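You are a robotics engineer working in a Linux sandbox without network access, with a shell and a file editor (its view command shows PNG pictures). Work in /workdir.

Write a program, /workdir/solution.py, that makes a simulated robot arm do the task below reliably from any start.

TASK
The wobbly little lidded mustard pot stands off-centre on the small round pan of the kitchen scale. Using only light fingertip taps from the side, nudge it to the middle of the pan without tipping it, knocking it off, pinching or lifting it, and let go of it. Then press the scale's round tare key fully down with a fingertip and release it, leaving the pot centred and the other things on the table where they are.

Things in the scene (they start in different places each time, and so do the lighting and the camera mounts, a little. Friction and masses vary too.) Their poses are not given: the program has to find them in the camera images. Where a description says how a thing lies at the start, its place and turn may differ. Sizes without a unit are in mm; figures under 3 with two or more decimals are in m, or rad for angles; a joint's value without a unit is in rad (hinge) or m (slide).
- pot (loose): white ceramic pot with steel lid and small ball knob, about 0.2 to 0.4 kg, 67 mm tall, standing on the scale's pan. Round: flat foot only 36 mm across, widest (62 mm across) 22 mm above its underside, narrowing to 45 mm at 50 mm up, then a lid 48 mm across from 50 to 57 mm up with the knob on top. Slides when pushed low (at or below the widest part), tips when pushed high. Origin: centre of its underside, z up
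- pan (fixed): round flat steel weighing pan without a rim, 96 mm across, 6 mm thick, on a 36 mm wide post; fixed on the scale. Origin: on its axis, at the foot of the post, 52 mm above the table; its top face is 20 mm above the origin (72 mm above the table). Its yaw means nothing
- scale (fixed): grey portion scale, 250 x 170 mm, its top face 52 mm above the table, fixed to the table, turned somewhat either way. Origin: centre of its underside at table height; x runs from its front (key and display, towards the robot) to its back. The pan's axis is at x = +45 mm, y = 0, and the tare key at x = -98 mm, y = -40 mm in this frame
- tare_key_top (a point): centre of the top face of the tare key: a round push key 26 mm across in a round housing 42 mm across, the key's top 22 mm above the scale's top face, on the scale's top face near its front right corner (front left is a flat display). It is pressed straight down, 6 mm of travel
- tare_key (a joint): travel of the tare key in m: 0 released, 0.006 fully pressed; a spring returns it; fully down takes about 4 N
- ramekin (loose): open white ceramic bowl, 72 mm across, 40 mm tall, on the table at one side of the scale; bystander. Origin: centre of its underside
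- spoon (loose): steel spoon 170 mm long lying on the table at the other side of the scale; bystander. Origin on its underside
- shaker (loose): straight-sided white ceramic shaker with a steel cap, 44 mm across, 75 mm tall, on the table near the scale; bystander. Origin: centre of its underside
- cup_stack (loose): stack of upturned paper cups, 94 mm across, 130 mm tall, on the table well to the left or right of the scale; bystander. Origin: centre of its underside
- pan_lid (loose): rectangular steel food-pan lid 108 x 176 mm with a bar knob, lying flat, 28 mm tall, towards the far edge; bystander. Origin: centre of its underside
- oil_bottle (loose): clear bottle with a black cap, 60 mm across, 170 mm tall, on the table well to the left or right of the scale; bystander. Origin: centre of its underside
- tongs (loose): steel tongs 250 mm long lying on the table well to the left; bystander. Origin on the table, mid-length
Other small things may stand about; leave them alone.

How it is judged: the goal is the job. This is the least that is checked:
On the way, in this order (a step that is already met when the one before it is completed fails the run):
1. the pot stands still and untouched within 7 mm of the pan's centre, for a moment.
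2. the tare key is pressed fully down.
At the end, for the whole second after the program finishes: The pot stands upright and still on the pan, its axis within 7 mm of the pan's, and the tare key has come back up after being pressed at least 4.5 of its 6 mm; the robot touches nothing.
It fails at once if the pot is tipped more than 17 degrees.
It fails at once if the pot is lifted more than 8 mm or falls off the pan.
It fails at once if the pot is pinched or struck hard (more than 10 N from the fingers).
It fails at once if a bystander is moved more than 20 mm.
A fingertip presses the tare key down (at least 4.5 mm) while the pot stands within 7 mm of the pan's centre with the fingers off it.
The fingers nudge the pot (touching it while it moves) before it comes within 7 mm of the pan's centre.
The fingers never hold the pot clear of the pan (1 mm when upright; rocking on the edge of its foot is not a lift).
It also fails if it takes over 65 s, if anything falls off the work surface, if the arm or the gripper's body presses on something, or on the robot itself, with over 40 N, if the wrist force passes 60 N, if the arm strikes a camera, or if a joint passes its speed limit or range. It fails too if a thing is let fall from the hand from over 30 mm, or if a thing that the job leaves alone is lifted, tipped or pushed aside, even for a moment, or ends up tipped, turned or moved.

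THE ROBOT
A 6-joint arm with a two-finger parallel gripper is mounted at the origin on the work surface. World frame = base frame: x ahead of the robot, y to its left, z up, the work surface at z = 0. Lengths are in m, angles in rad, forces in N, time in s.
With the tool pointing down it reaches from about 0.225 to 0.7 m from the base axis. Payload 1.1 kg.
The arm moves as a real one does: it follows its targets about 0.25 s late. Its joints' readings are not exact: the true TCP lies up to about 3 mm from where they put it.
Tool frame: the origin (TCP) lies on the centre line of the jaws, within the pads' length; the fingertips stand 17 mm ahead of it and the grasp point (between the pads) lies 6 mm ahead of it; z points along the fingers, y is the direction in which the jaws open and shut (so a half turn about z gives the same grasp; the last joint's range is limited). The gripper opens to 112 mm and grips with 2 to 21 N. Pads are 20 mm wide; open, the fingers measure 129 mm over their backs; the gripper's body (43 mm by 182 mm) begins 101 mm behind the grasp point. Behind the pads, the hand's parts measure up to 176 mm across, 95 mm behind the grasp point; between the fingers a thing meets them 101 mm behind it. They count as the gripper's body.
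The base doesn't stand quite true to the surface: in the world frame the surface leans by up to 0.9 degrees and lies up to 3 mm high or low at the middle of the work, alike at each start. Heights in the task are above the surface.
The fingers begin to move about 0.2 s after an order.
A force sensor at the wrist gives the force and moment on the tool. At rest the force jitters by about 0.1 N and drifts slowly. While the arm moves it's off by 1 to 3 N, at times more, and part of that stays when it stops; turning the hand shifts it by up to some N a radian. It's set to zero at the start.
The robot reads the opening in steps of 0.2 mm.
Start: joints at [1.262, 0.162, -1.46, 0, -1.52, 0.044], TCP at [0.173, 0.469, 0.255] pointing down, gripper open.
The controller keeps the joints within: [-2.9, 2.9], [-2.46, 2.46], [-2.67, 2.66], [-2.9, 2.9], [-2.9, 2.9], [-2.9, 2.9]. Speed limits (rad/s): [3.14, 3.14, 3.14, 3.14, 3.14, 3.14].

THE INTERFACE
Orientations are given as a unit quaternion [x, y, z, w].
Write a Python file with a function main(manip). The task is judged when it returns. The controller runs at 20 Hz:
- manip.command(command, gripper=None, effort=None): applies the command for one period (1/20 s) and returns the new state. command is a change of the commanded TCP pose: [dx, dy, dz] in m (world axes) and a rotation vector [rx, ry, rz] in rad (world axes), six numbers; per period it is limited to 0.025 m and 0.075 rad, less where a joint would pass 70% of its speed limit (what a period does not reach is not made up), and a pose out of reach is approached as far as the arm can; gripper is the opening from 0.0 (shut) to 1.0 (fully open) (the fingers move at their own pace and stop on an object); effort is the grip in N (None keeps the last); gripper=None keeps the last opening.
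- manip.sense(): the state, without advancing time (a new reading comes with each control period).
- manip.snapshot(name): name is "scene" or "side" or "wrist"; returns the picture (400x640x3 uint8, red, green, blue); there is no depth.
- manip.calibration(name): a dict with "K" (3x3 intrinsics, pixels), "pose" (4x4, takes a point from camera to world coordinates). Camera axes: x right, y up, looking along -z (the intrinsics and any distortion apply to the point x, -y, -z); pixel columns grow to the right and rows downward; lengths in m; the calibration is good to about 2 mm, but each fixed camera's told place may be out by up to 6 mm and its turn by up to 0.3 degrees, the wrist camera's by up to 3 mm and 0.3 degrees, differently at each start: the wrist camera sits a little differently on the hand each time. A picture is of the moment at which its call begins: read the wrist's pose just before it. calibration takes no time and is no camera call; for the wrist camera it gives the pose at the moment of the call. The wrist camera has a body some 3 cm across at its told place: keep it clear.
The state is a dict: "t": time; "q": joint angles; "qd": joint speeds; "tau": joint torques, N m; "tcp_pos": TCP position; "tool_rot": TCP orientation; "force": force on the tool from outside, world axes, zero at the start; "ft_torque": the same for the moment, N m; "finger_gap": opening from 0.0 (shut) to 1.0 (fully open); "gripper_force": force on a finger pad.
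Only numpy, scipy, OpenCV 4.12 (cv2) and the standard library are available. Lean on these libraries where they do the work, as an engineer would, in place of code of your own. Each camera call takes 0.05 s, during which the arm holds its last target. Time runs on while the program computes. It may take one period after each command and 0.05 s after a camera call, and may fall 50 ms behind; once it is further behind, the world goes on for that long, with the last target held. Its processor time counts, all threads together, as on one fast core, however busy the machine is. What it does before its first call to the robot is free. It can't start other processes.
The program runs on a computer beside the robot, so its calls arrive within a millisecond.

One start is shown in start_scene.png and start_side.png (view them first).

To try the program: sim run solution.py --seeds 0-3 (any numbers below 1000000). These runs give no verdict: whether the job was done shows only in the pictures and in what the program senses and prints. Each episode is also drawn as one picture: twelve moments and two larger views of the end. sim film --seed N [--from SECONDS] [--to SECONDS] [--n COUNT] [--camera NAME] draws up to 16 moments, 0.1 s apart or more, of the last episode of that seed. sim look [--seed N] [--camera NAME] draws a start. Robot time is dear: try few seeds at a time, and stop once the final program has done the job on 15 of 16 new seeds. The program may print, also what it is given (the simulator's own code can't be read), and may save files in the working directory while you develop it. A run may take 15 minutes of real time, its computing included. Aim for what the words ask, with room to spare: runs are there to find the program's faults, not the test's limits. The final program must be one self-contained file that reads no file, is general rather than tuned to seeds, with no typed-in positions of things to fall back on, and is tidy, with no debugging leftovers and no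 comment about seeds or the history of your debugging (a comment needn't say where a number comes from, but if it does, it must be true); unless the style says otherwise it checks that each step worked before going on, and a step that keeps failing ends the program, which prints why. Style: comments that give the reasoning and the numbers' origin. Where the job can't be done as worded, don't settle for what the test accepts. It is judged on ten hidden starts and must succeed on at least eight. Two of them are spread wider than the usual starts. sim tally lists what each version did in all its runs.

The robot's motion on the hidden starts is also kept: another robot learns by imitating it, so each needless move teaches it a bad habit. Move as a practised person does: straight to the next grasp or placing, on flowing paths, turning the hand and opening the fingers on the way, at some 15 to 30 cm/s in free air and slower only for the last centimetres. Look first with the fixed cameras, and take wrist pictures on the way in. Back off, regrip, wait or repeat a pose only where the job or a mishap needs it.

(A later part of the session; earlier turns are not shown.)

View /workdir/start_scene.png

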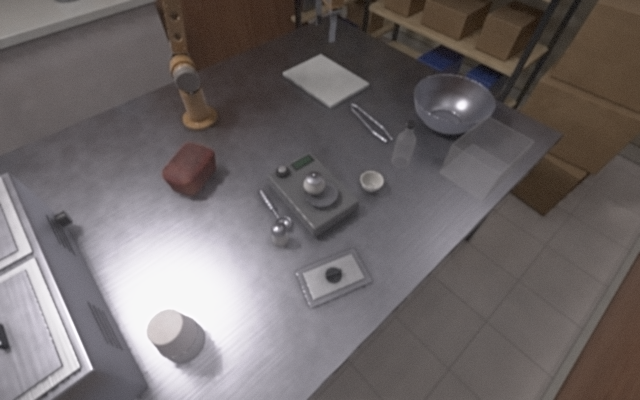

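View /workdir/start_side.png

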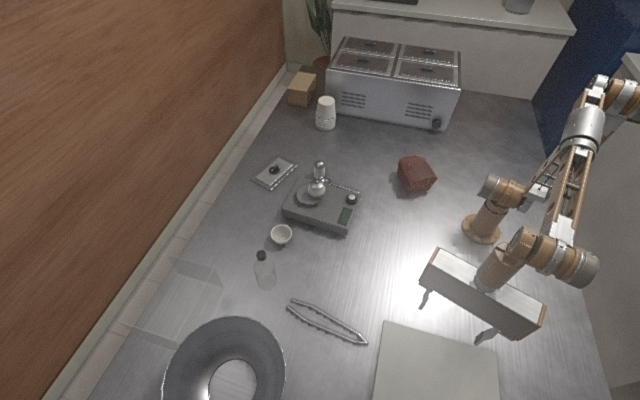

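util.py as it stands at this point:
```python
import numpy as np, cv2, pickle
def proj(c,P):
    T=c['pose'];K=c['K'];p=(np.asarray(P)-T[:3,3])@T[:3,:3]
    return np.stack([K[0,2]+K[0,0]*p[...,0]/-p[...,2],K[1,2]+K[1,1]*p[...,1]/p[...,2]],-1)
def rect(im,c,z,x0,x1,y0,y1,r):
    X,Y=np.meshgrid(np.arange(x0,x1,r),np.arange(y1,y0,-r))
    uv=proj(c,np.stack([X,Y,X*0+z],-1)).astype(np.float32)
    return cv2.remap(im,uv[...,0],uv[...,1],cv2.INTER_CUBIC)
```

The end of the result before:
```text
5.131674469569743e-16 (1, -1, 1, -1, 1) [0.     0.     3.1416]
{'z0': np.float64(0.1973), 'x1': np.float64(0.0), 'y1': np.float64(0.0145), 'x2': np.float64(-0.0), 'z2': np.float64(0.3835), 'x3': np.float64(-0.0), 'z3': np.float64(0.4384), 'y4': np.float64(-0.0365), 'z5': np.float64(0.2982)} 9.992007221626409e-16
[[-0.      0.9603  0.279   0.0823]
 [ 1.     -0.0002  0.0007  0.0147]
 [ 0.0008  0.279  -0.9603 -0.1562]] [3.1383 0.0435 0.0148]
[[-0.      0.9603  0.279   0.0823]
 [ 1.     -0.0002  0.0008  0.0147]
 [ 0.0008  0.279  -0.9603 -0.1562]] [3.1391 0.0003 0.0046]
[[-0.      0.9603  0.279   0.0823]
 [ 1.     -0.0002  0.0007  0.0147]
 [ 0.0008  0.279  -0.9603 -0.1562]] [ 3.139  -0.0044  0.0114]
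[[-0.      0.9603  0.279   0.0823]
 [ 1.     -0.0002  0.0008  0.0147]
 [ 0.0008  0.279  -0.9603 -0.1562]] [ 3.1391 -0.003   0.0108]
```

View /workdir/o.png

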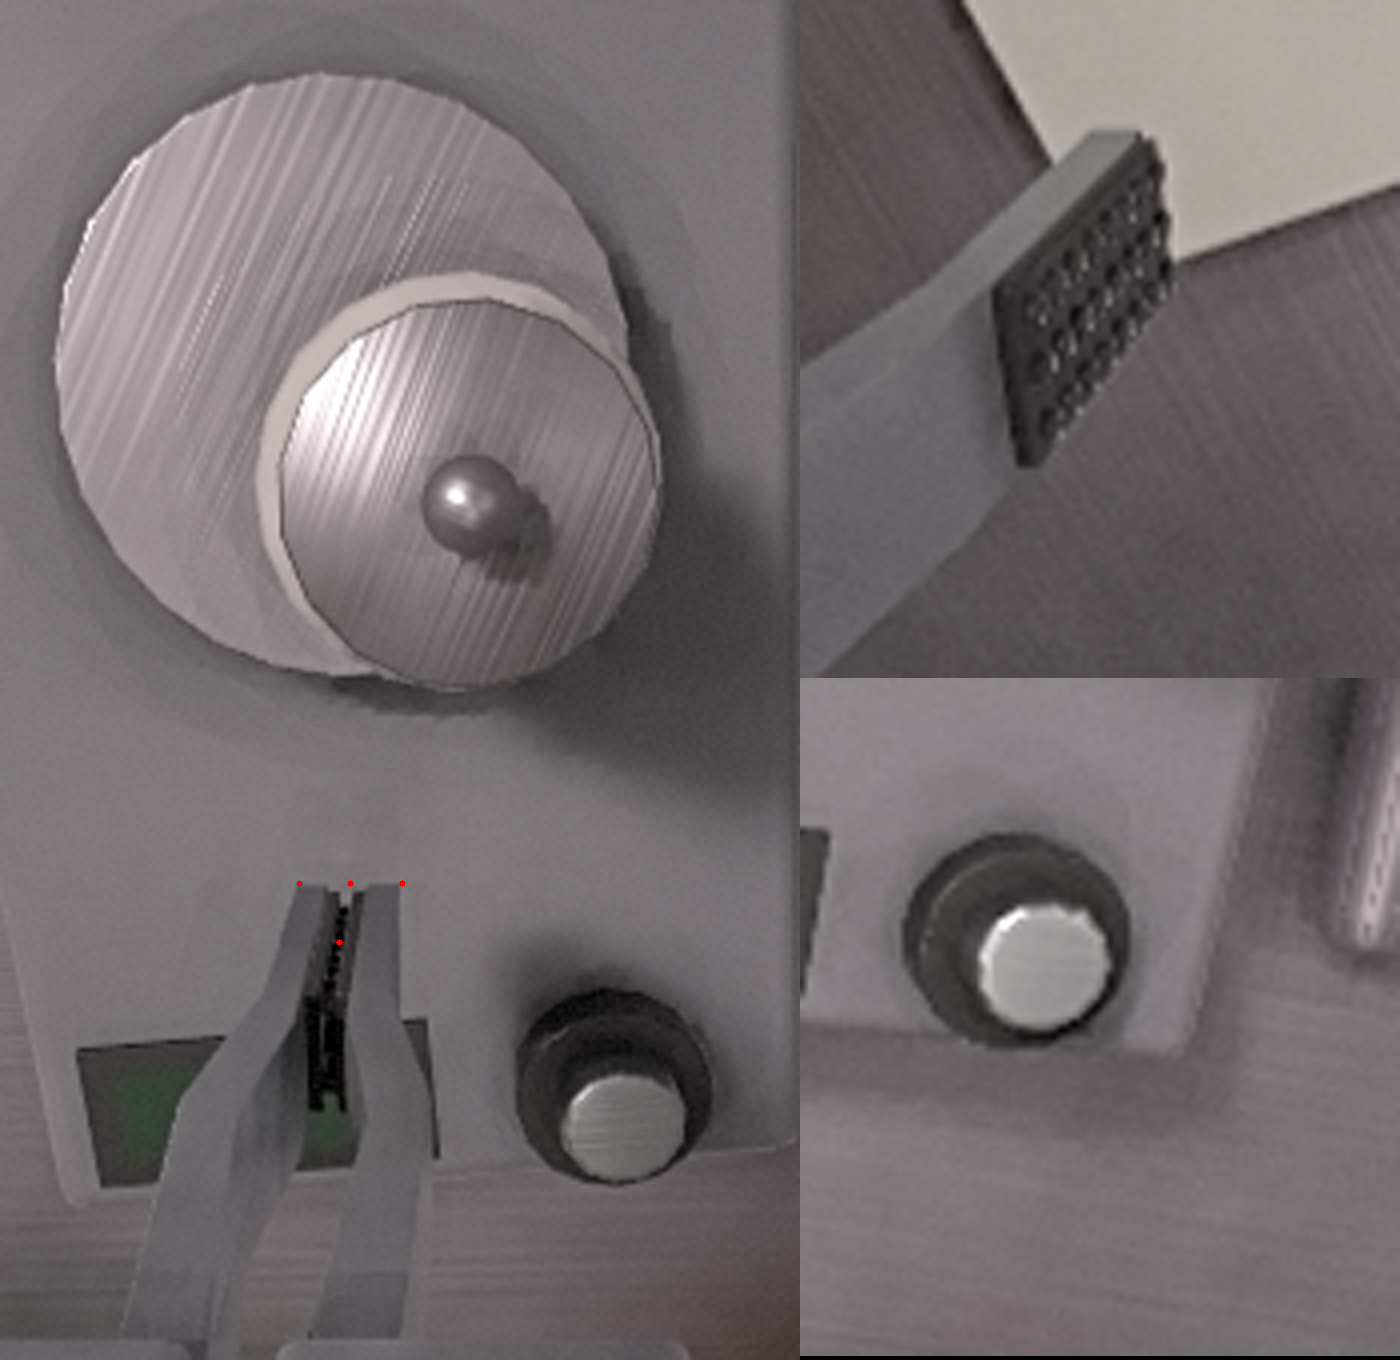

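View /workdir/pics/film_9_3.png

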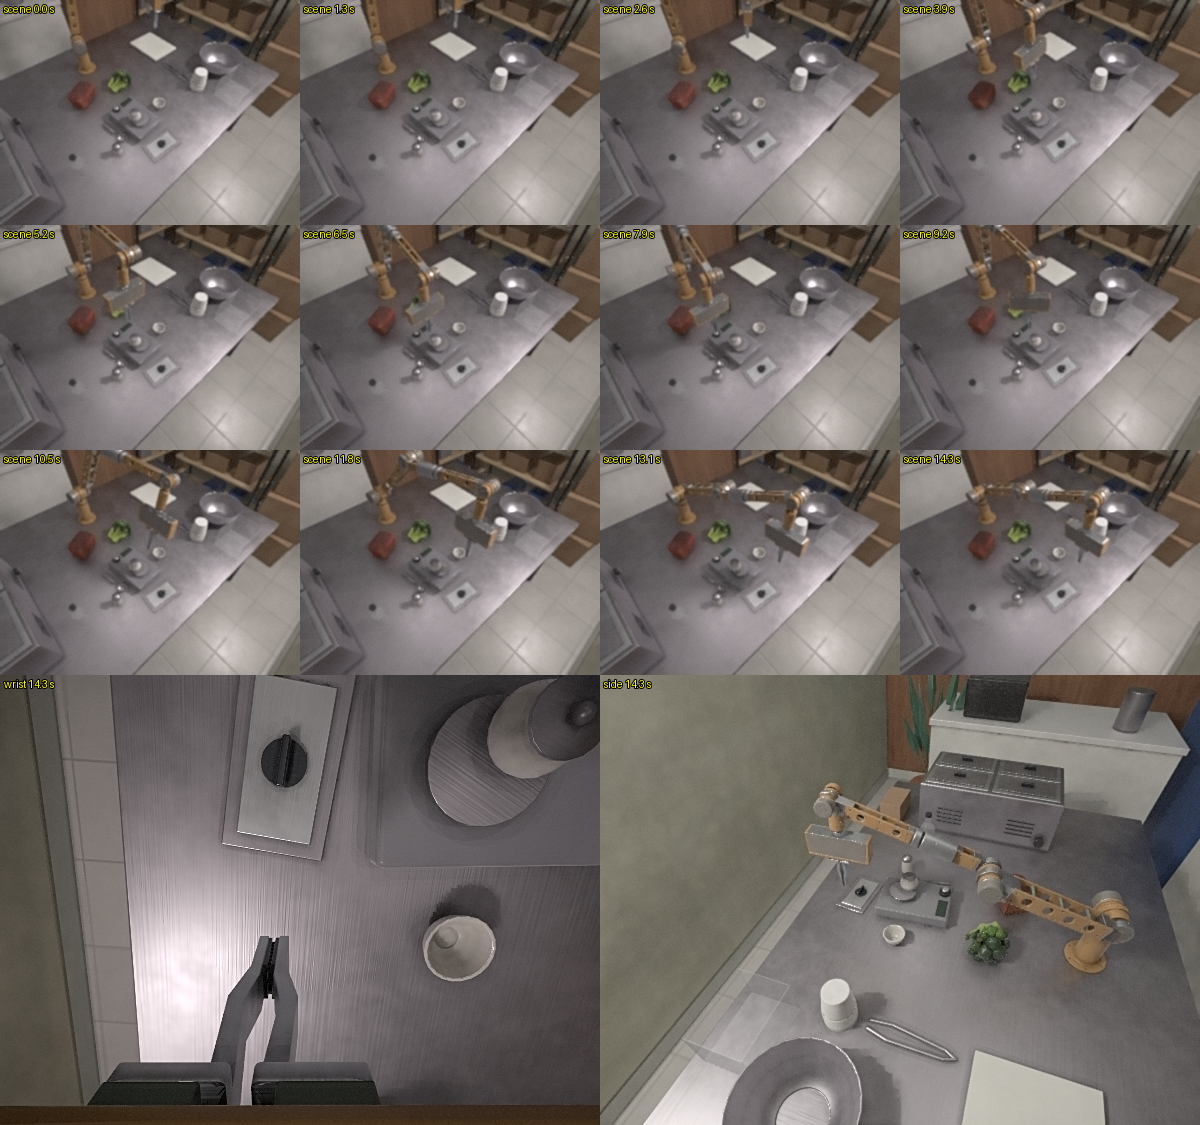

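```bash
cd /workdir; cat > m.py <<'E'
from util import *
from scipy.optimize import least_squares
np.set_printoptions(precision=4,suppress=True,linewidth=160)
for s in range(8): print(pickle.load(open(f'data/s{s}.pkl','rb'))['s']['tcp_pos'])
d=pickle.load(open('data/hover.pkl','rb'));print(d['res'])
P=d['pics']
ims=[rect(P[i][0],P[i][1],0.052,0.43,0.73,-0.16,0.09,0.0004) for i in (4,13)]
cv2.imwrite('o.png',np.vstack([np.hstack(ims),np.hstack([cv2.resize(P[3][0][20:145,490:640],(750,625),interpolation=cv2.INTER_CUBIC),cv2.resize(P[14][0][0:125,490:640],(750,625),interpolation=cv2.INTER_CUBIC)])])[...,::-1]) if ims[0].shape[1]==750 else print(ims[0].shape)
E
python3 m.py
```

View /workdir/o.png

```text
[0.1705 0.4689 0.2508]
[0.1705 0.4689 0.2508]
[0.1705 0.4689 0.2508]
[0.1705 0.4689 0.2508]
[0.1705 0.4689 0.2508]
[0.1705 0.4689 0.2508]
[0.1705 0.4689 0.2508]
[0.1705 0.4689 0.2508]
[[ 0.5749 -0.033   0.1396  2.5153]
 [ 0.5762 -0.0401  0.0698  2.5745]]
```

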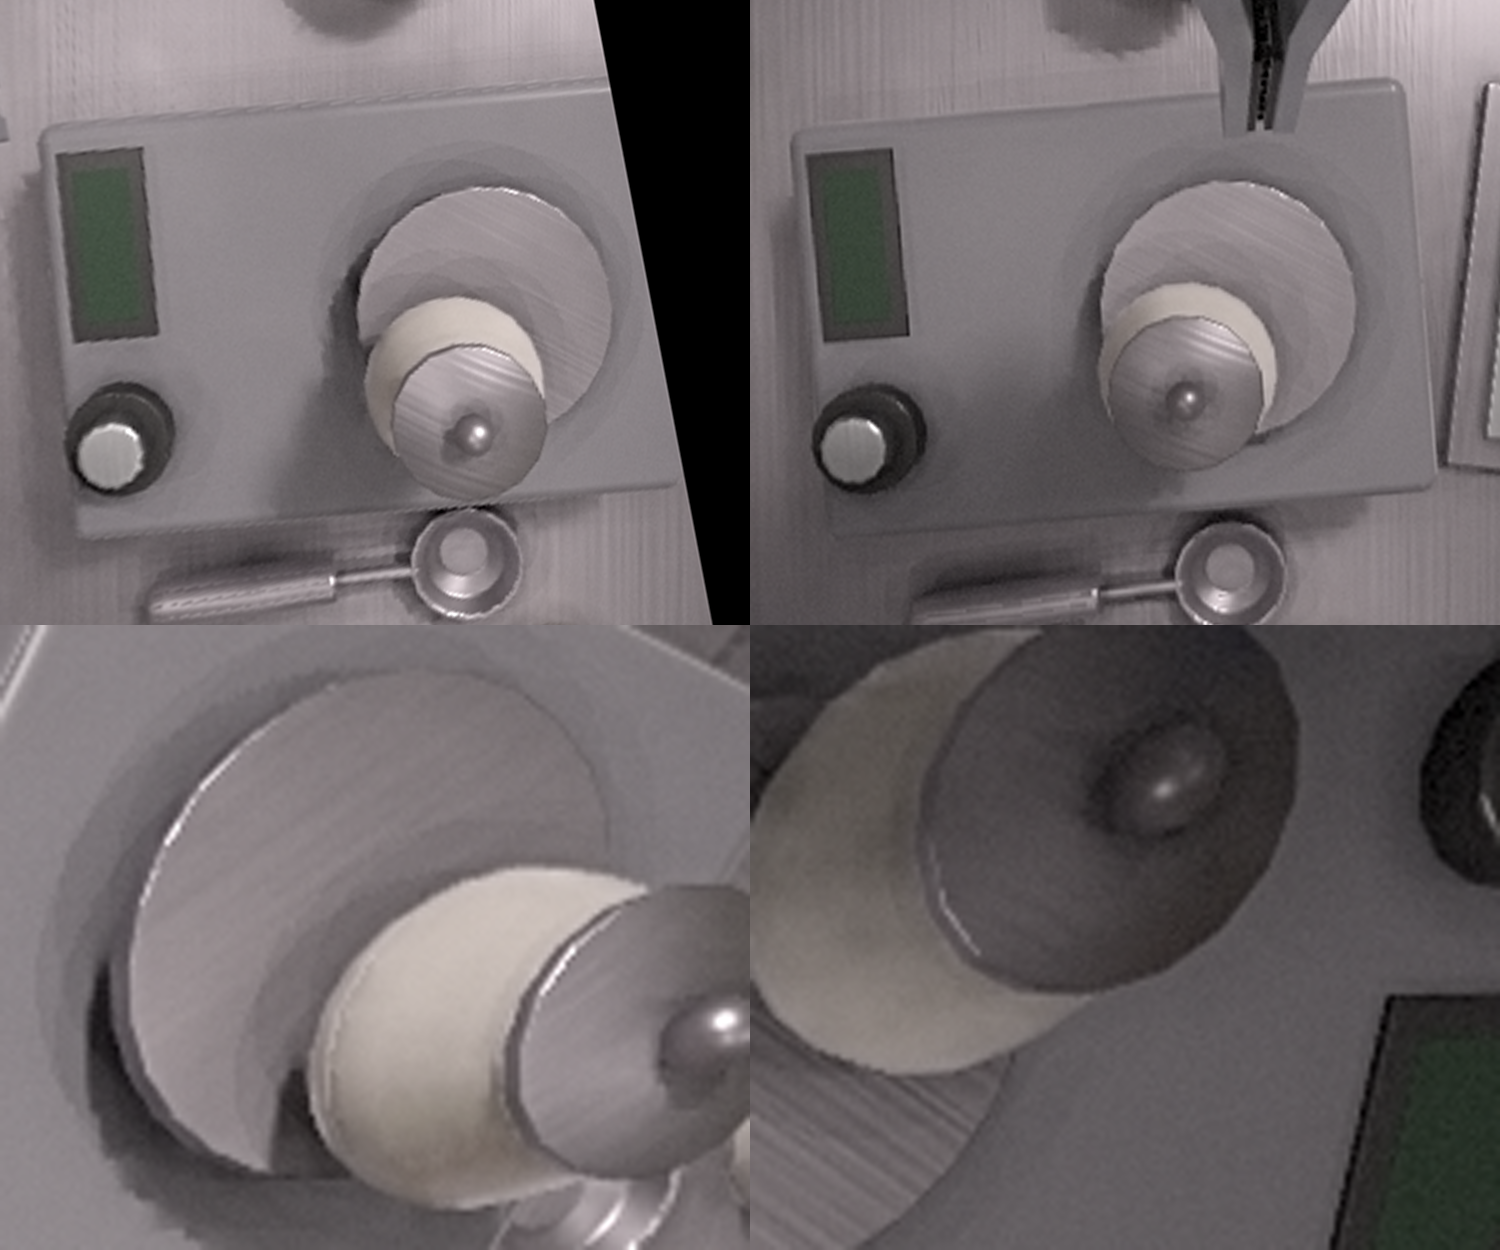

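```bash
cd /workdir; cat > solution.py <<'E'
"""Tap the mustard pot to the middle of the scale's pan, then press the tare key.

1. The fixed cameras find the scale and, roughly, the side on which the pot stands.
2. The hand travels to that side, shutting its fingers and turning so that their narrow
   face, and the wrist camera above it, look at the pot. Wrist pictures correct the aim.
3. Short low taps slide the pot inwards. After each, one wrist picture shows pot and pan
   together, so errors of the camera's and the arm's pose cancel out of their distance.
4. The hand goes round the pot to the key and presses until it feels the key's stop.

Lengths are in m. Sizes come from the task's description unless noted.
"""
import cv2
import numpy as np
from scipy.spatial.transform import Rotation

cv2.setNumThreads(1)  # All threads' time is charged, so more of them gain nothing.

# ---- The things -------------------------------------------------------------------------
SCALE_TOP = 0.052
PAN_TOP = 0.072
KEY_TOP = 0.074
KEY_TRAVEL = 0.006
PAN_AT = np.array([0.045, 0.0])          # in the scale's frame
KEY_AT = np.array([-0.098, -0.040])
DISPLAY_AT = np.array([-0.098, 0.036])   # measured in wrist pictures, as is its size
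DISPLAY_HALF = np.array([0.017, 0.0375])
POT_RADIUS = 0.031
POT_HEIGHT = 0.067
POT_RANGE = 0.038    # any farther out and over a third of its foot would be off the pan

# ---- The robot --------------------------------------------------------------------------
PERIOD = 0.05
TIP_AHEAD = 0.017    # fingertips ahead of the TCP
TIP_FRONT = 0.010    # half the pads' width: the tapping face, along the tool's x
TIP_SIDE = 0.0085    # half the shut fingers' thickness: (129 - 112) / 2 mm
YAW_RANGE = 2.7      # the last joint's 2.9 rad, less a margin
UPRIGHT_REACH = 0.75  # trials showed the elbow straight at 0.775 m, at travel height
HAND_LENGTH = 0.315  # wrist centre to fingertips, from a fit to the joint readings

# ---- The job ----------------------------------------------------------------------------
TAP_HEIGHT = 0.011   # tips half-way between the pan and the pot's widest part (22 mm)
TAP_LENGTH = 0.010   # the most that one tap moves the pot
TAP_GAP = 0.004      # the fingers leave the pot by this much after a tap
STANDOFF = 0.010     # gap for coming down: camera (3 mm + 0.3 deg) and arm (3 mm) errors
TAP_FORCE = 6.0      # N; sliding 0.4 kg takes under 3 N, and 10 N is forbidden
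CENTRED = 0.003      # leaves 4 mm of the permitted 7 for the error of measurement
PRESS_FORCE = 8.0    # N; twice the spring's 4 N, so the key must be on its stop


class Failure(Exception):
    """A step did not work and the job cannot safely go on."""


def unit(angle):
    return np.array([np.cos(angle), np.sin(angle)])


def turned(v, angle):
    return v[0] * unit(angle) + v[1] * unit(angle + np.pi / 2)


def bearing(v):
    return np.arctan2(v[1], v[0])


def wrap(angle):
    return (angle + np.pi) % (2 * np.pi) - np.pi


def flat(v):
    """A horizontal vector as a 3-vector."""
    return np.r_[v[:2], 0.0]


# ==== Vision =============================================================================
# Grey things on a grey table under changing light: only edges are dependable. Each part is
# a convex cloud of points, whose projected outline is slid over the picture's edges.

def lathe(*profile):
    """Points on a solid of revolution, given as (height, radius) pairs."""
    circle = unit(np.linspace(0, 2 * np.pi, 48, endpoint=False)).T
    return np.vstack([np.c_[r * circle, np.full(len(circle), z)] for z, r in profile])


def plate(centre, half, z):
    return np.c_[centre + half * np.array([[1, 1], [1, -1], [-1, -1], [-1, 1]]), [z] * 4]


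# Origins: the pot's underside, and the top faces of the pan, the key and the scale.
POT = lathe((0, 0.018), (0.008, 0.026), (0.015, 0.0295), (0.022, POT_RADIUS),
            (0.036, 0.028), (0.050, 0.024), (0.057, 0.024))  # rounded between given sizes
LID = lathe((0.057, 0.024))
PAN = lathe((0, 0.048), (-0.006, 0.048))
PAN_FACE = lathe((0, 0.048))
HOUSING = lathe((-0.022, 0.021), (-0.010, 0.021), (0, 0.013))  # 12 mm tall in the pictures
KEY_FACE = lathe((0, 0.013))
DISPLAY = plate(DISPLAY_AT, DISPLAY_HALF, 0.001)
SCALE_FACE = plate(0, np.array([0.125, 0.085]), 0)
# What the shut fingers hide, generously, in the tool's frame.
FINGERS = np.vstack([plate(0, np.array([0.014, 0.013]), TIP_AHEAD + 0.002),
                     plate(0, np.array([0.016, 0.026]), -0.030),
                     plate(0, np.array([0.020, 0.026]), -0.080)])
HAND_ROW = 340       # below this row the wrist camera sees the finger carriages


def grid(radius, step):
    """Horizontal offsets that fill a disc."""
    ticks = step * np.arange(-round(radius / step), round(radius / step) + 1)
    x, y = (a.ravel() for a in np.meshgrid(ticks, ticks))
    return np.c_[x, y, 0 * x][np.hypot(x, y) <= radius + 1e-9]


class View:
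    """One picture with its camera."""

    def __init__(self, image, calibration, hand=None):
        self.log_image = cv2.LUT(image, np.log(np.arange(256, dtype=np.float32) + 16))
        self.eye = calibration["pose"][:3, 3]
        self.matrix = calibration["K"] @ np.diag([1, -1, -1]) @ calibration["pose"][:3, :3].T
        self.focal = calibration["K"][0, 0]
        self.rows = image.shape[0] if hand is None else HAND_ROW
        self.covers = [] if hand is None else [hand]
        # Edges of brightness and of hue (the pan can be as bright as the scale below it),
        # from the colour structure tensor. Angles are doubled so that an edge's polarity
        # does not count, and strength levels off at a few per cent per pixel so that
        # glints cannot outvote a long faint rim.
        mix = np.array([[1 / 3, 1 / 3, 1 / 3], [1, -1, 0], [0.5, 0.5, -1]])
        smooth = cv2.GaussianBlur(cv2.transform(self.log_image, mix), (0, 0), 0.7)
        gx = cv2.Sobel(smooth, -1, 1, 0, scale=1 / 8)
        gy = cv2.Sobel(smooth, -1, 0, 1, scale=1 / 8)
        add = np.ones((1, 3))
        a, b = cv2.transform(gx * gx - gy * gy, add), cv2.transform(2 * gx * gy, add)
        strength = np.sqrt(cv2.magnitude(a, b)) + 1e-6
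        weight = 1 / (strength * (strength + 0.03))
        self.edges = cv2.GaussianBlur(cv2.merge([a * weight, b * weight]), (0, 0), 0.6)

    def project(self, points):
        h = (points - self.eye) @ self.matrix.T
        return (h[..., :2] / np.maximum(h[..., 2:], 1e-3)).astype(np.float32)

    def pixel_size(self, point):
        return np.linalg.norm(point - self.eye) / self.focal

    def visible(self, points, covers=()):
        """Which points are in the picture and clear of the given solids and the hand?"""
        uv = self.project(points)
        seen = (uv > 3).all(1) & (uv < [self.log_image.shape[1] - 4, self.rows - 4]).all(1)
        for solid in [*covers, *self.covers]:
            hull = cv2.convexHull(self.project(solid))
            seen &= [cv2.pointPolygonTest(hull, p, True) < -1.5 for p in uv.tolist()]
        return seen

    def outline(self, solids, count=48, covers=()):
        """Visible outline points of solids, with their image normals at double angle."""
        points, normals = [], []
        for solid in solids:
            uv = self.project(solid)
            ring = cv2.convexHull(uv, returnPoints=False).ravel()
            ring = np.r_[ring, ring[0]]
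            sides = np.diff(uv[ring], axis=0)
            arc = np.r_[0, np.cumsum(np.linalg.norm(sides, axis=1))]
            at = (np.arange(count) + 0.5) / count * arc[-1]
            points.append(np.array([np.interp(at, arc, c) for c in solid[ring].T]).T)
            normals.append(-unit(2 * bearing(sides[np.searchsorted(arc, at) - 1].T)).T)
        points, normals = np.vstack(points), np.vstack(normals)
        seen = self.visible(points, covers)
        return points[seen], normals[seen]

    def match(self, outline, offsets):
        """Mean edge support (-1 to 1) of an outline at each offset."""
        points, normals = outline
        if len(points) < 12:
            return np.zeros(len(offsets))
        here = ((points - self.eye) @ self.matrix.T).astype(np.float32)
        shift = (offsets @ self.matrix.T).astype(np.float32)
        u, v, w = (shift[:, None, i] + here[None, :, i] for i in range(3))
        edges = cv2.remap(self.edges, u / w, v / w, cv2.INTER_LINEAR)
        return edges.reshape(len(offsets), -1) @ normals.ravel().astype(np.float32) / len(points)

    def locate(self, solids, guess, radius, depth=0.0, covers=()):
        """Best place for the solids' origin near a guess, and its support.

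        With a depth, the origin may also slide so far up or down its line of sight: the
        apparent size then gives its height.
        """
        pixel = self.pixel_size(guess)
        place = guess
        for reach, step, rise in ((radius, pixel, 0), (2 * pixel, pixel / 2, depth),
                                  (pixel / 2, pixel / 6, depth / 6)):
            offsets = grid(reach, step)
            if rise:
                sight = (self.eye - place) / (self.eye - place)[2]
                offsets = np.vstack([offsets + dz * sight for dz in np.linspace(-rise, rise, 13)])
            support = self.match(self.outline([s + place for s in solids], covers=covers), offsets)
            place = place + offsets[support.argmax()]
        return place, support.max()

    def plan(self, channel, xs, ys, z):
        """A channel of the picture as seen from straight above, on the plane at height z."""
        x, y = np.meshgrid(xs, ys)
        return cv2.remap(channel, self.project(np.dstack([x, y, 0 * x + z])), None,
                         cv2.INTER_LINEAR, borderMode=cv2.BORDER_REPLICATE)


class Scene:
    """Where the pan's top, the pot's underside and the key's top are believed to be."""

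    def __init__(self, pan, pot, key):
        self.pan, self.pot, self.key = pan, pot, key
        self.seen_close = False  # has the wrist camera confirmed the pan and the pot?

    @property
    def error(self):
        return np.linalg.norm(self.pan - self.pot)

    @property
    def heading(self):
        return bearing(self.pan - self.pot)


def front_panel_map(view, xs, ys, yaws):
    """For each yaw and place: how much does it look like the display, with the key beside?"""
    cell = xs[1] - xs[0]
    x, y = np.meshgrid(*[cell * np.arange(-13, 14)] * 2)
    r = np.hypot(x, y)

    def mean(image, mask):
        return cv2.filter2D(image, -1, mask / mask.sum())

    def standout(image, inside, around, noise):
        """Normalised correlation with a patch that is brighter than its surround."""
        both = inside | around
        spread = np.maximum(mean(image * image, both) - mean(image, both) ** 2, 0)
        return 0.5 * (mean(image, inside) - mean(image, around)) / np.sqrt(spread + noise ** 2)

    light = cv2.transform(view.log_image, np.full((1, 3), 1 / 3))
    green = cv2.transform(view.log_image, np.array([[-0.5, 1, -0.5]]))
    # The key is a bright cap in a dark ring; each contrast is capped against glints.
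    cap = mean(view.plan(light, xs, ys, KEY_TOP), r < 0.009)
    level = view.plan(light, xs, ys, (KEY_TOP + SCALE_TOP) / 2)
    ring, beyond = mean(level, abs(r - 0.017) < 0.004), mean(level, abs(r - 0.032) < 0.005)
    key = np.clip(cap - ring, -0.5, 0.5) + np.clip(beyond - ring, -0.5, 0.4)
    key = cv2.dilate(key, np.ones((3, 3)))
    light, green = (view.plan(c, xs, ys, SCALE_TOP) for c in (light, green))
    maps = []
    for yaw in yaws:
        c, s = unit(yaw)
        out = np.maximum(abs(c * x + s * y) - DISPLAY_HALF[0], abs(c * y - s * x) - DISPLAY_HALF[1])
        inside, around = out < -0.002, (out > 0) & (out < 0.009)
        to_key = turned(KEY_AT - DISPLAY_AT, yaw) / cell
        maps.append(standout(green, inside, around, 0.02) - standout(light, inside, around, 0.05)
                    + cv2.warpAffine(key, np.c_[np.eye(2), -to_key], key.shape[::-1]))
    return np.array(maps)


def fit_scale(view, display, yaw):
    """Refine the scale's pose in one fixed view; returns the pan's and the key's places."""
    pan = np.r_[PAN_AT, PAN_TOP - SCALE_TOP]
    key = np.r_[KEY_AT, KEY_TOP - SCALE_TOP]
    parts = [DISPLAY, SCALE_FACE, PAN_FACE + pan, HOUSING + key, KEY_FACE + key]
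    offsets = grid(0.016, 0.002)
    fits = []
    for angle in yaw + np.radians(np.arange(-10, 10.1, 1)):
        turn = Rotation.from_euler("z", angle)
        origin = np.r_[display - turned(DISPLAY_AT, angle), SCALE_TOP]
        support = view.match(view.outline([turn.apply(p) + origin for p in parts], 32), offsets)
        origin += offsets[support.argmax()]
        fits.append((support.max(), turn.apply([pan, key]) + origin))
    return max(fits, key=lambda fit: fit[0])[1]


def survey(manip):
    """A first estimate of everything from the two fixed cameras, good to about 1 cm."""
    shots = [(manip.snapshot(name), manip.calibration(name)) for name in ("scene", "side")]
    views = [View(*shot) for shot in shots]
    # All of the table ahead that the arm can reach, with the scale's front towards it.
    xs, ys = np.arange(0.2, 0.75, 0.004), np.arange(-0.4, 0.4, 0.004)
    yaws = np.radians(np.arange(-70, 71, 10))
    # The cameras' told poses may disagree by some cells, hence the dilation.
    score = sum(np.array([cv2.dilate(m, np.ones((3, 3))) for m in front_panel_map(v, xs, ys, yaws)])
                for v in views)
    k, row, col = np.unravel_index(score.argmax(), score.shape)
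    if score.max() < 3.0:  # in trials the scale scored above 4.5, all else below 2.6
        raise Failure("the fixed cameras do not show the scale")
    fits = [fit_scale(v, np.array([xs[col], ys[row]]), yaws[k]) for v in views]
    # The pot is sought relative to each camera's own pan, which cancels that camera's error.
    offsets = grid(POT_RANGE, 0.002)
    support = sum(v.match(v.outline([POT + pan, LID + pan]), offsets)
                  for v, (pan, _) in zip(views, fits))
    pan, key = np.mean(fits, axis=0)
    return Scene(pan, pan + offsets[support.argmax()], key)


def wrist_view(arm):
    state, calibration = arm.manip.sense(), arm.manip.calibration("wrist")
    hand = Rotation.from_quat(state["tool_rot"]).apply(FINGERS) + state["tcp_pos"]
    return View(arm.manip.snapshot("wrist"), calibration, hand)


def see_pot(view, scene):
    """Update the pan and the pot from a wrist view; says whether both were clearly seen."""
    doubt = 0.008 if scene.seen_close else 0.020
    pan, _ = view.locate([PAN, PAN_FACE], scene.pan, doubt, 0.008, [POT + scene.pot])
    if scene.seen_close:
        pot, _ = view.locate([POT, LID], np.r_[scene.pot[:2], pan[2]], TAP_LENGTH + 0.002)
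    else:
        pot, _ = view.locate([POT, LID], pan, POT_RANGE)
    pan, pan_support = view.locate([PAN, PAN_FACE], pan, 0.002, 0.004, [POT + pot])
    pot, pot_support = view.locate([POT, LID], np.r_[pot[:2], pan[2]], 0.002)
    print("  see", pan.round(4), (pot - pan)[:2].round(4), round(pan_support, 2), round(pot_support, 2))  # DEV
    if min(pan_support, pot_support) < 0.2:
        return False
    scene.key = scene.key + (pan - scene.pan)  # they are one rigid body
    scene.pan, scene.pot, scene.seen_close = pan, pot, True
    return True


def see_key(view, scene):
    """Update the key from a wrist view; says whether it was clearly seen."""
    if view.visible(KEY_FACE + scene.key).mean() < 0.7:
        return False
    key, support = view.locate([HOUSING, KEY_FACE], scene.key, 0.014)
    print("  key", key.round(4), round(support, 2), round(np.linalg.norm(key - scene.pan), 4))  # DEV
    spacing = np.linalg.norm(key - scene.pan) - np.linalg.norm(KEY_AT - PAN_AT)
    if support < 0.3 or abs(spacing) > 0.006:
        return False
    scene.key = key
    return True
E
cat > t.py <<'E'
import pickle,time,sys,numpy as np,cv2
import solution as S
np.set_printoptions(precision=4,suppress=True,linewidth=160)
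class M:
    def __init__(s,d): s.d=d
    def snapshot(s,n): return s.d[n][0]
    def calibration(s,n): return s.d[n][1]
def draw(v,im,sc,half,k):
    c=v.project(sc.pan+[0,0,.02]).astype(int); o=c-half
    big=cv2.warpAffine(im,np.array([[k,0,-o[0]*k],[0,k,-o[1]*k]],float),(int(2*half*k),)*2,flags=cv2.INTER_CUBIC)
    for sol,col in (([S.POT+sc.pot,S.LID+sc.pot],(255,0,0)),([S.PAN+sc.pan,S.PAN_FACE+sc.pan],(0,255,0)),([S.HOUSING+sc.key,S.KEY_FACE+sc.key],(0,255,255))):
        for p in v.project(v.outline(sol,24)[0]): cv2.circle(big,tuple(np.round((p-o)*k).astype(int)),1,col,-1)
    return big
def sheet(ims,n):
    ims=ims+[ims[0]*0]*(-len(ims)%n)
    cv2.imwrite('o.png',np.vstack([np.hstack(ims[i:i+n]) for i in range(0,len(ims),n)])[...,::-1])
if __name__=='__main__':
    ims=[]
    for s in range(8):
        d=pickle.load(open(f'data/s{s}.pkl','rb'));t=time.process_time()
        sc=S.survey(M(d));print(s,sc.pan,sc.key,round(sc.error,4),np.degrees(sc.heading).round(),time.process_time()-t)
        ims+=[draw(S.View(*d[n]),d[n][0],sc,50,4) for n in('scene','side')]
    sheet(ims,4)
    import os;os.rename('o.png','o1.png')
    d=pickle.load(open('data/hover.pkl','rb'));ims=[]
    for i in (3,4,5,6,7,9,10,11,12,13):
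        im,c,st=d['pics'][i]
        sc=S.survey(M(dict(zip(('scene','side'),d['v']))));t=time.process_time()
        v=S.View(im,c,S.Rotation.from_quat(st['tool_rot']).apply(S.FINGERS)+st['tcp_pos']);t1=time.process_time()
        S.see_pot(v,sc);t2=time.process_time();S.see_key(v,sc);print(i,t1-t,t2-t1,time.process_time()-t2)
        ims.append(draw(v,im,sc,100,2))
    sheet(ims,4)
E
OMP_NUM_THREADS=1 python3 t.py
```

View /workdir/o1.png

View /workdir/o.png

```text
0 [ 0.6272 -0.129   0.072 ] [ 0.4819 -0.0984  0.074 ] 0.0242 -114.0 0.329061387
1 [0.6673 0.0703 0.072 ] [ 0.5563 -0.0283  0.074 ] 0.0206 151.0 0.330470217
2 [0.6228 0.006  0.072 ] [0.4757 0.0263 0.074 ] 0.022 0.0 0.33503067900000005
3 [ 0.6206 -0.0334  0.072 ] [ 0.4816 -0.0857  0.074 ] 0.0228 52.0 0.334239529
4 [0.68  0.052 0.072] [0.5331 0.0736 0.074 ] 0.0255 45.0 0.33827542899999985
5 [0.7029 0.0202 0.072 ] [0.5548 0.0095 0.074 ] 0.0206 29.0 0.3260992149999997
6 [0.692 0.043 0.072] [0.5454 0.0195 0.074 ] 0.0263 99.0 0.3282936860000003
7 [0.7085 0.109  0.072 ] [0.5601 0.1099 0.074 ] 0.0241 -85.0 0.32800917500000004
  see [ 0.621  -0.0307  0.0716] [-0.0165 -0.0167] 0.51 0.5
  key [ 0.4806 -0.0811  0.0736] 0.62 0.1492
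3 0.006350931999999698 0.007389373000000088 0.0012905899999999804
  see [ 0.6211 -0.0308  0.068 ] [-0.0152 -0.0196] 0.64 0.58
  key [ 0.4794 -0.0841  0.07  ] 0.81 0.1514
4 0.0037396920000003497 0.008581532999999641 0.0012987909999999658
  see [ 0.6203 -0.0296  0.0703] [-0.0151 -0.0199] 0.74 0.59
  key [ 0.4796 -0.0825  0.0723] 0.8 0.1503
5 0.004099611000000003 0.010941995000000482 0.0015036899999998354
  see [ 0.6201 -0.0298  0.0712] [-0.0152 -0.0201] 0.75 0.57
  key [ 0.48   -0.0821  0.0732] 0.79 0.1496
6 0.003831740999999944 0.009309863999999557 0.001275221000000215
  see [ 0.6205 -0.03    0.0721] [-0.0146 -0.0195] 0.74 0.58
  key [ 0.4794 -0.0823  0.0741] 0.75 0.1505
7 0.003654562000000361 0.014322624999999256 0.0014216210000004281
  see [ 0.6209 -0.03    0.0733] [-0.0146 -0.0206] 0.81 0.49
9 0.0036981320000002427 0.009854403999999484 7.842000000035654e-05
  see [ 0.6209 -0.0296  0.0721] [-0.0156 -0.021 ] 0.78 0.49
  key [ 0.4807 -0.0824  0.0741] 0.76 0.1498
10 0.003624540999999759 0.010323624000000642 0.0014196310000000878
  see [ 0.6208 -0.03    0.071 ] [-0.0154 -0.0199] 0.74 0.59
  key [ 0.4803 -0.0832  0.073 ] 0.79 0.1503
11 0.00371636100000039 0.009140974000000135 0.0013861809999999863
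  see [ 0.6207 -0.0308  0.0703] [-0.0151 -0.0185] 0.72 0.49
  key [ 0.4804 -0.0835  0.0723] 0.79 0.1499
12 0.003967352000000091 0.009921234000000112 0.0014225299999992558
  see [ 0.6205 -0.031   0.0703] [-0.015  -0.0189] 0.71 0.47
  key [ 0.4805 -0.0835  0.0723] 0.79 0.1495
13 0.003894140999999962 0.009019893999999695 0.0013348400000001703
```

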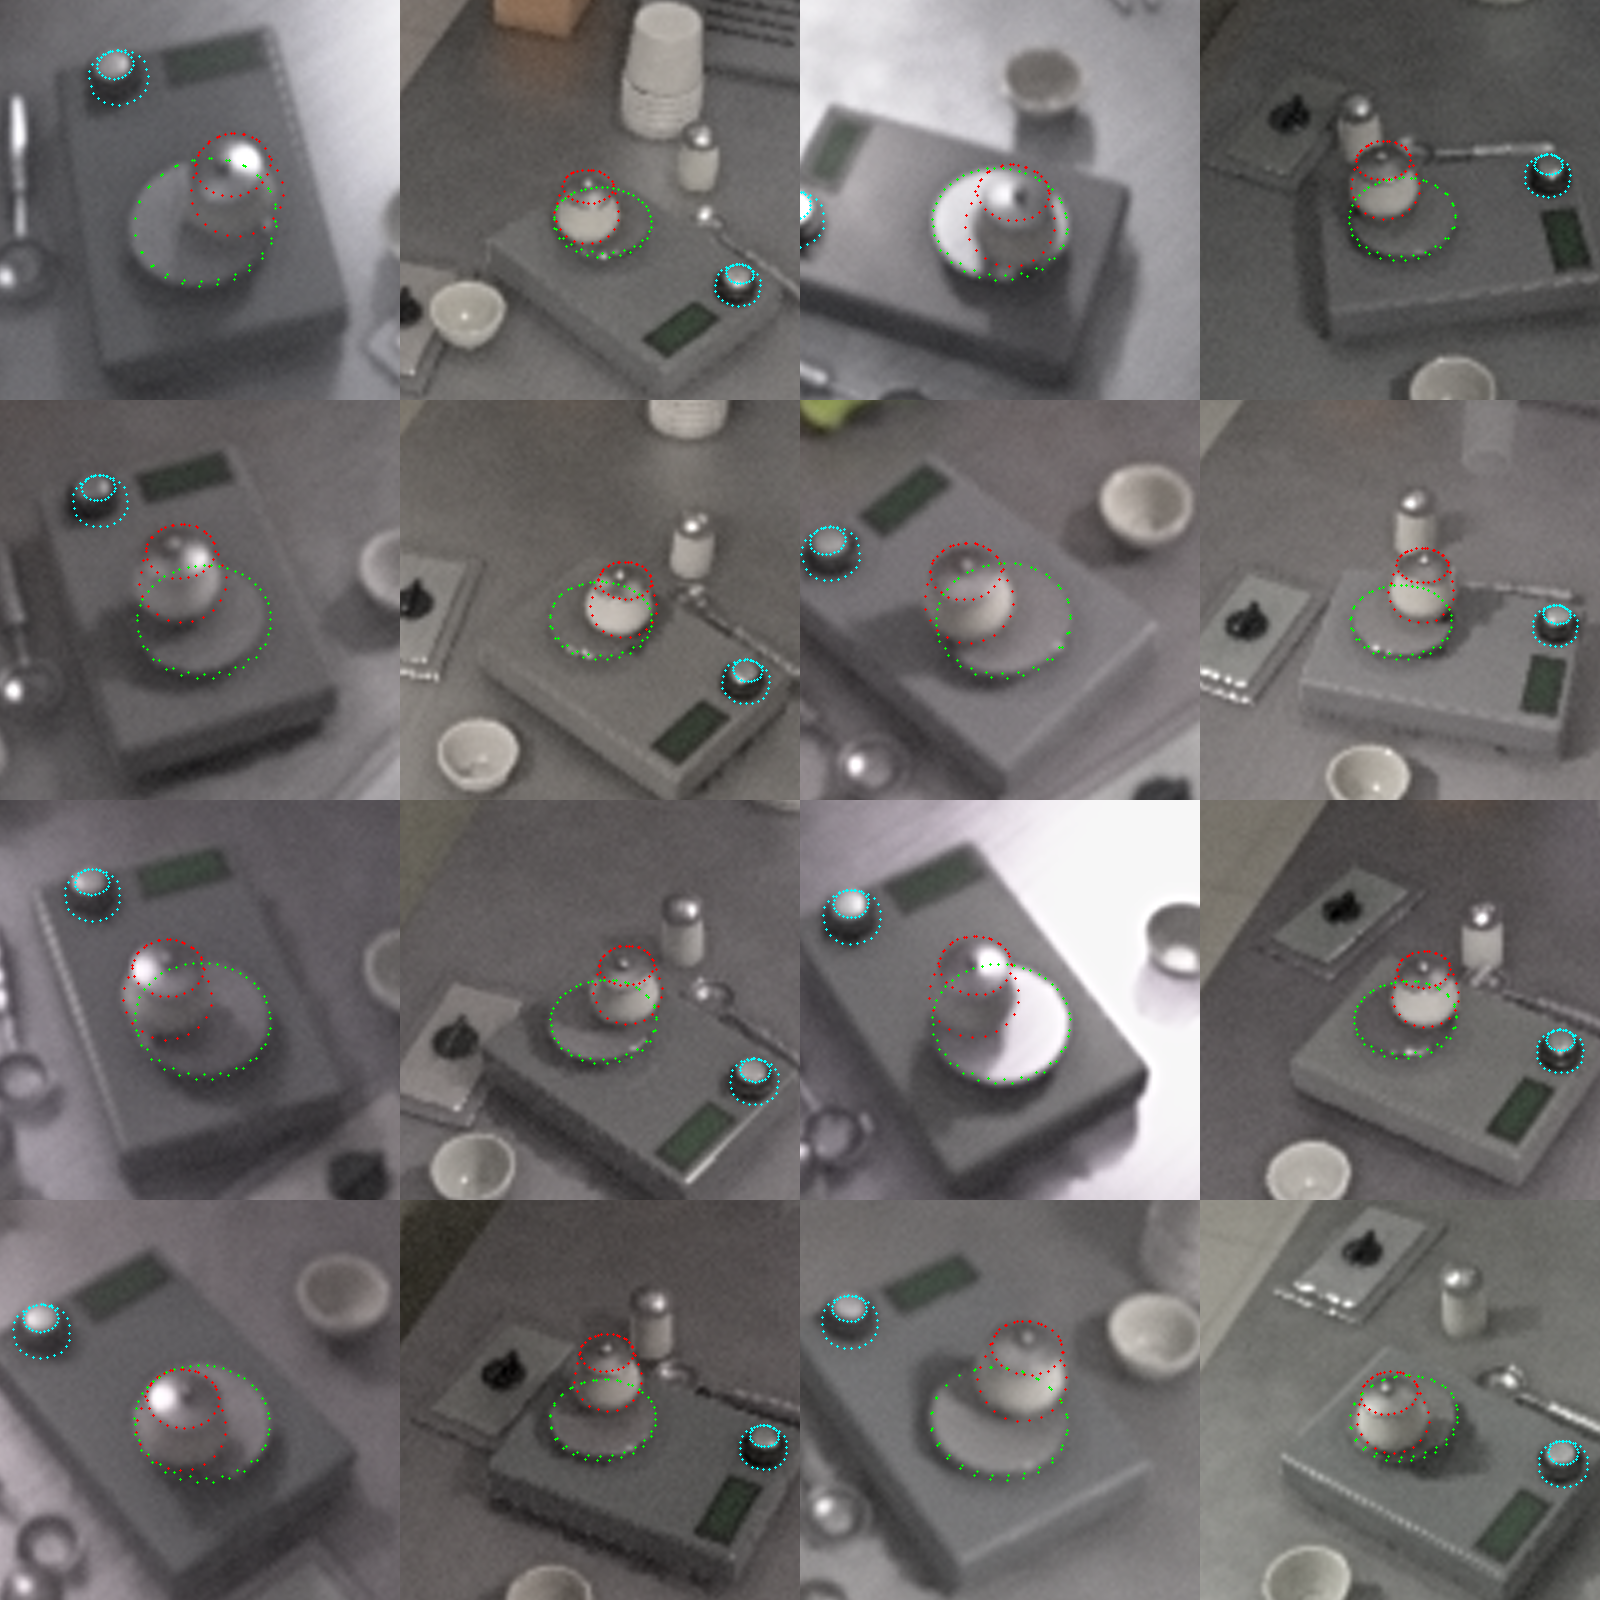

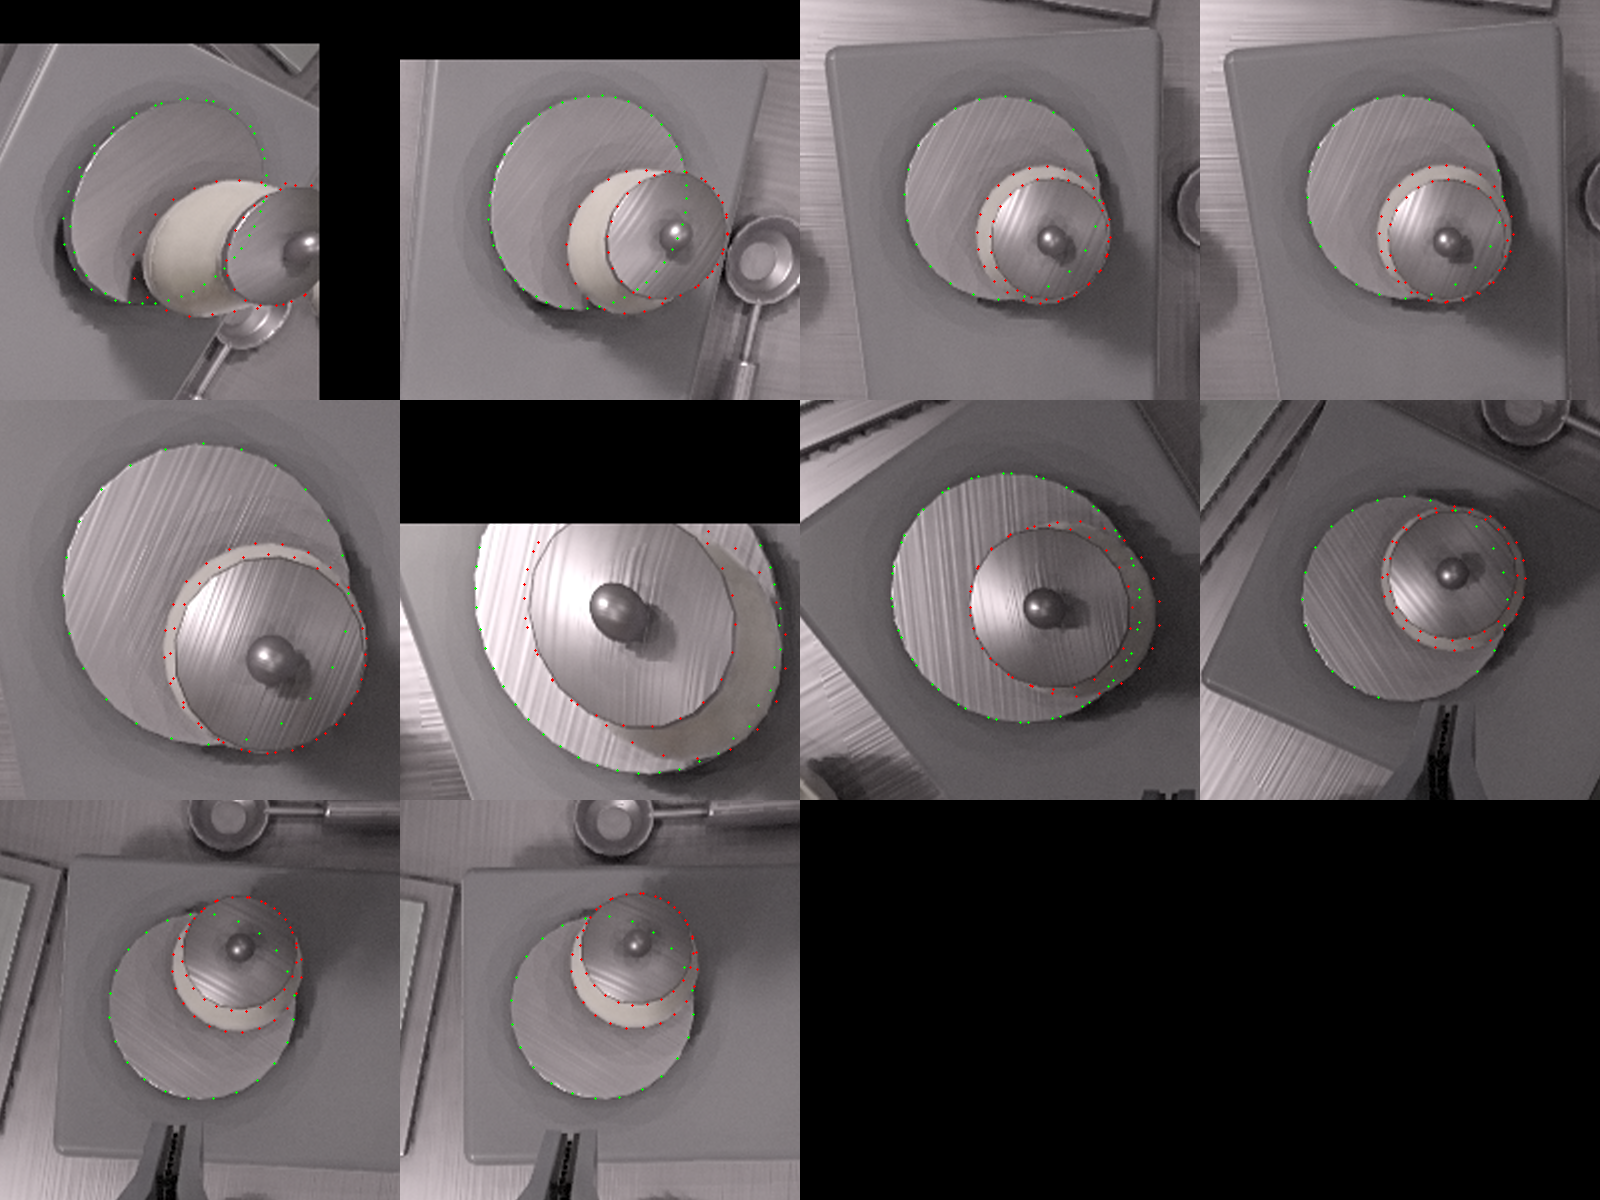

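```bash
cd /workdir; cat > prof.py <<'E'
from t import *
import io,contextlib
d=pickle.load(open('data/hover.pkl','rb'));V=[]
for i in (3,4,6,7,8,9,10,11,13,14):
    im,c,st=d['pics'][i]
    sc=S.survey(M(dict(zip(('scene','side'),d['v']))))
    v=S.View(im,c,S.Rotation.from_quat(st['tool_rot']).apply(S.FINGERS)+st['tcp_pos']);S.see_pot(v,sc);V.append((v,sc))
def f(p):
    pot=S.lathe((0,.018),(.008,p[0]),(.015,p[1]),(.022,p[2]),(.030,p[3]),(.04,p[4]),(.05,p[5]),(p[6],p[5]));lid=S.lathe((p[6],p[5]))
    return np.mean([v.locate([pot,lid],sc.pot,.002)[1] for v,sc in V])
p=np.array([.024,.028,.031,.029,.026,.024,.057])
for it in range(2):
  for k in range(7):
    ds=np.arange(-4,5)*.0005; sc=[f(p+np.eye(7)[k]*x) for x in ds]; p[k]+=ds[np.argmax(sc)]; print(k,p,np.round(sc,3))
E
OMP_NUM_THREADS=1 python3 prof.py | tail -8
```

```text
6 [0.025  0.028  0.0305 0.03   0.024  0.0235 0.0555] [0.582 0.582 0.579 0.575 0.569 0.562 0.555 0.549 0.543]
0 [0.023  0.028  0.0305 0.03   0.024  0.0235 0.0555] [0.585 0.585 0.585 0.583 0.582 0.58  0.579 0.576 0.574]
1 [0.023  0.0275 0.0305 0.03   0.024  0.0235 0.0555] [0.586 0.586 0.586 0.586 0.585 0.584 0.58  0.573 0.563]
2 [0.023  0.0275 0.0305 0.03   0.024  0.0235 0.0555] [0.565 0.568 0.577 0.585 0.586 0.579 0.557 0.517 0.474]
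3 [0.023  0.0275 0.0305 0.0295 0.024  0.0235 0.0555] [0.585 0.585 0.585 0.588 0.586 0.569 0.54  0.505 0.486]
4 [0.023  0.0275 0.0305 0.0295 0.022  0.0235 0.0555] [0.588 0.588 0.588 0.588 0.588 0.588 0.588 0.588 0.588]
5 [0.023  0.0275 0.0305 0.0295 0.022  0.0235 0.0555] [0.392 0.439 0.49  0.551 0.588 0.579 0.545 0.514 0.468]
6 [0.023  0.0275 0.0305 0.0295 0.022  0.0235 0.0555] [0.567 0.576 0.584 0.586 0.588 0.585 0.58  0.573 0.564]
```

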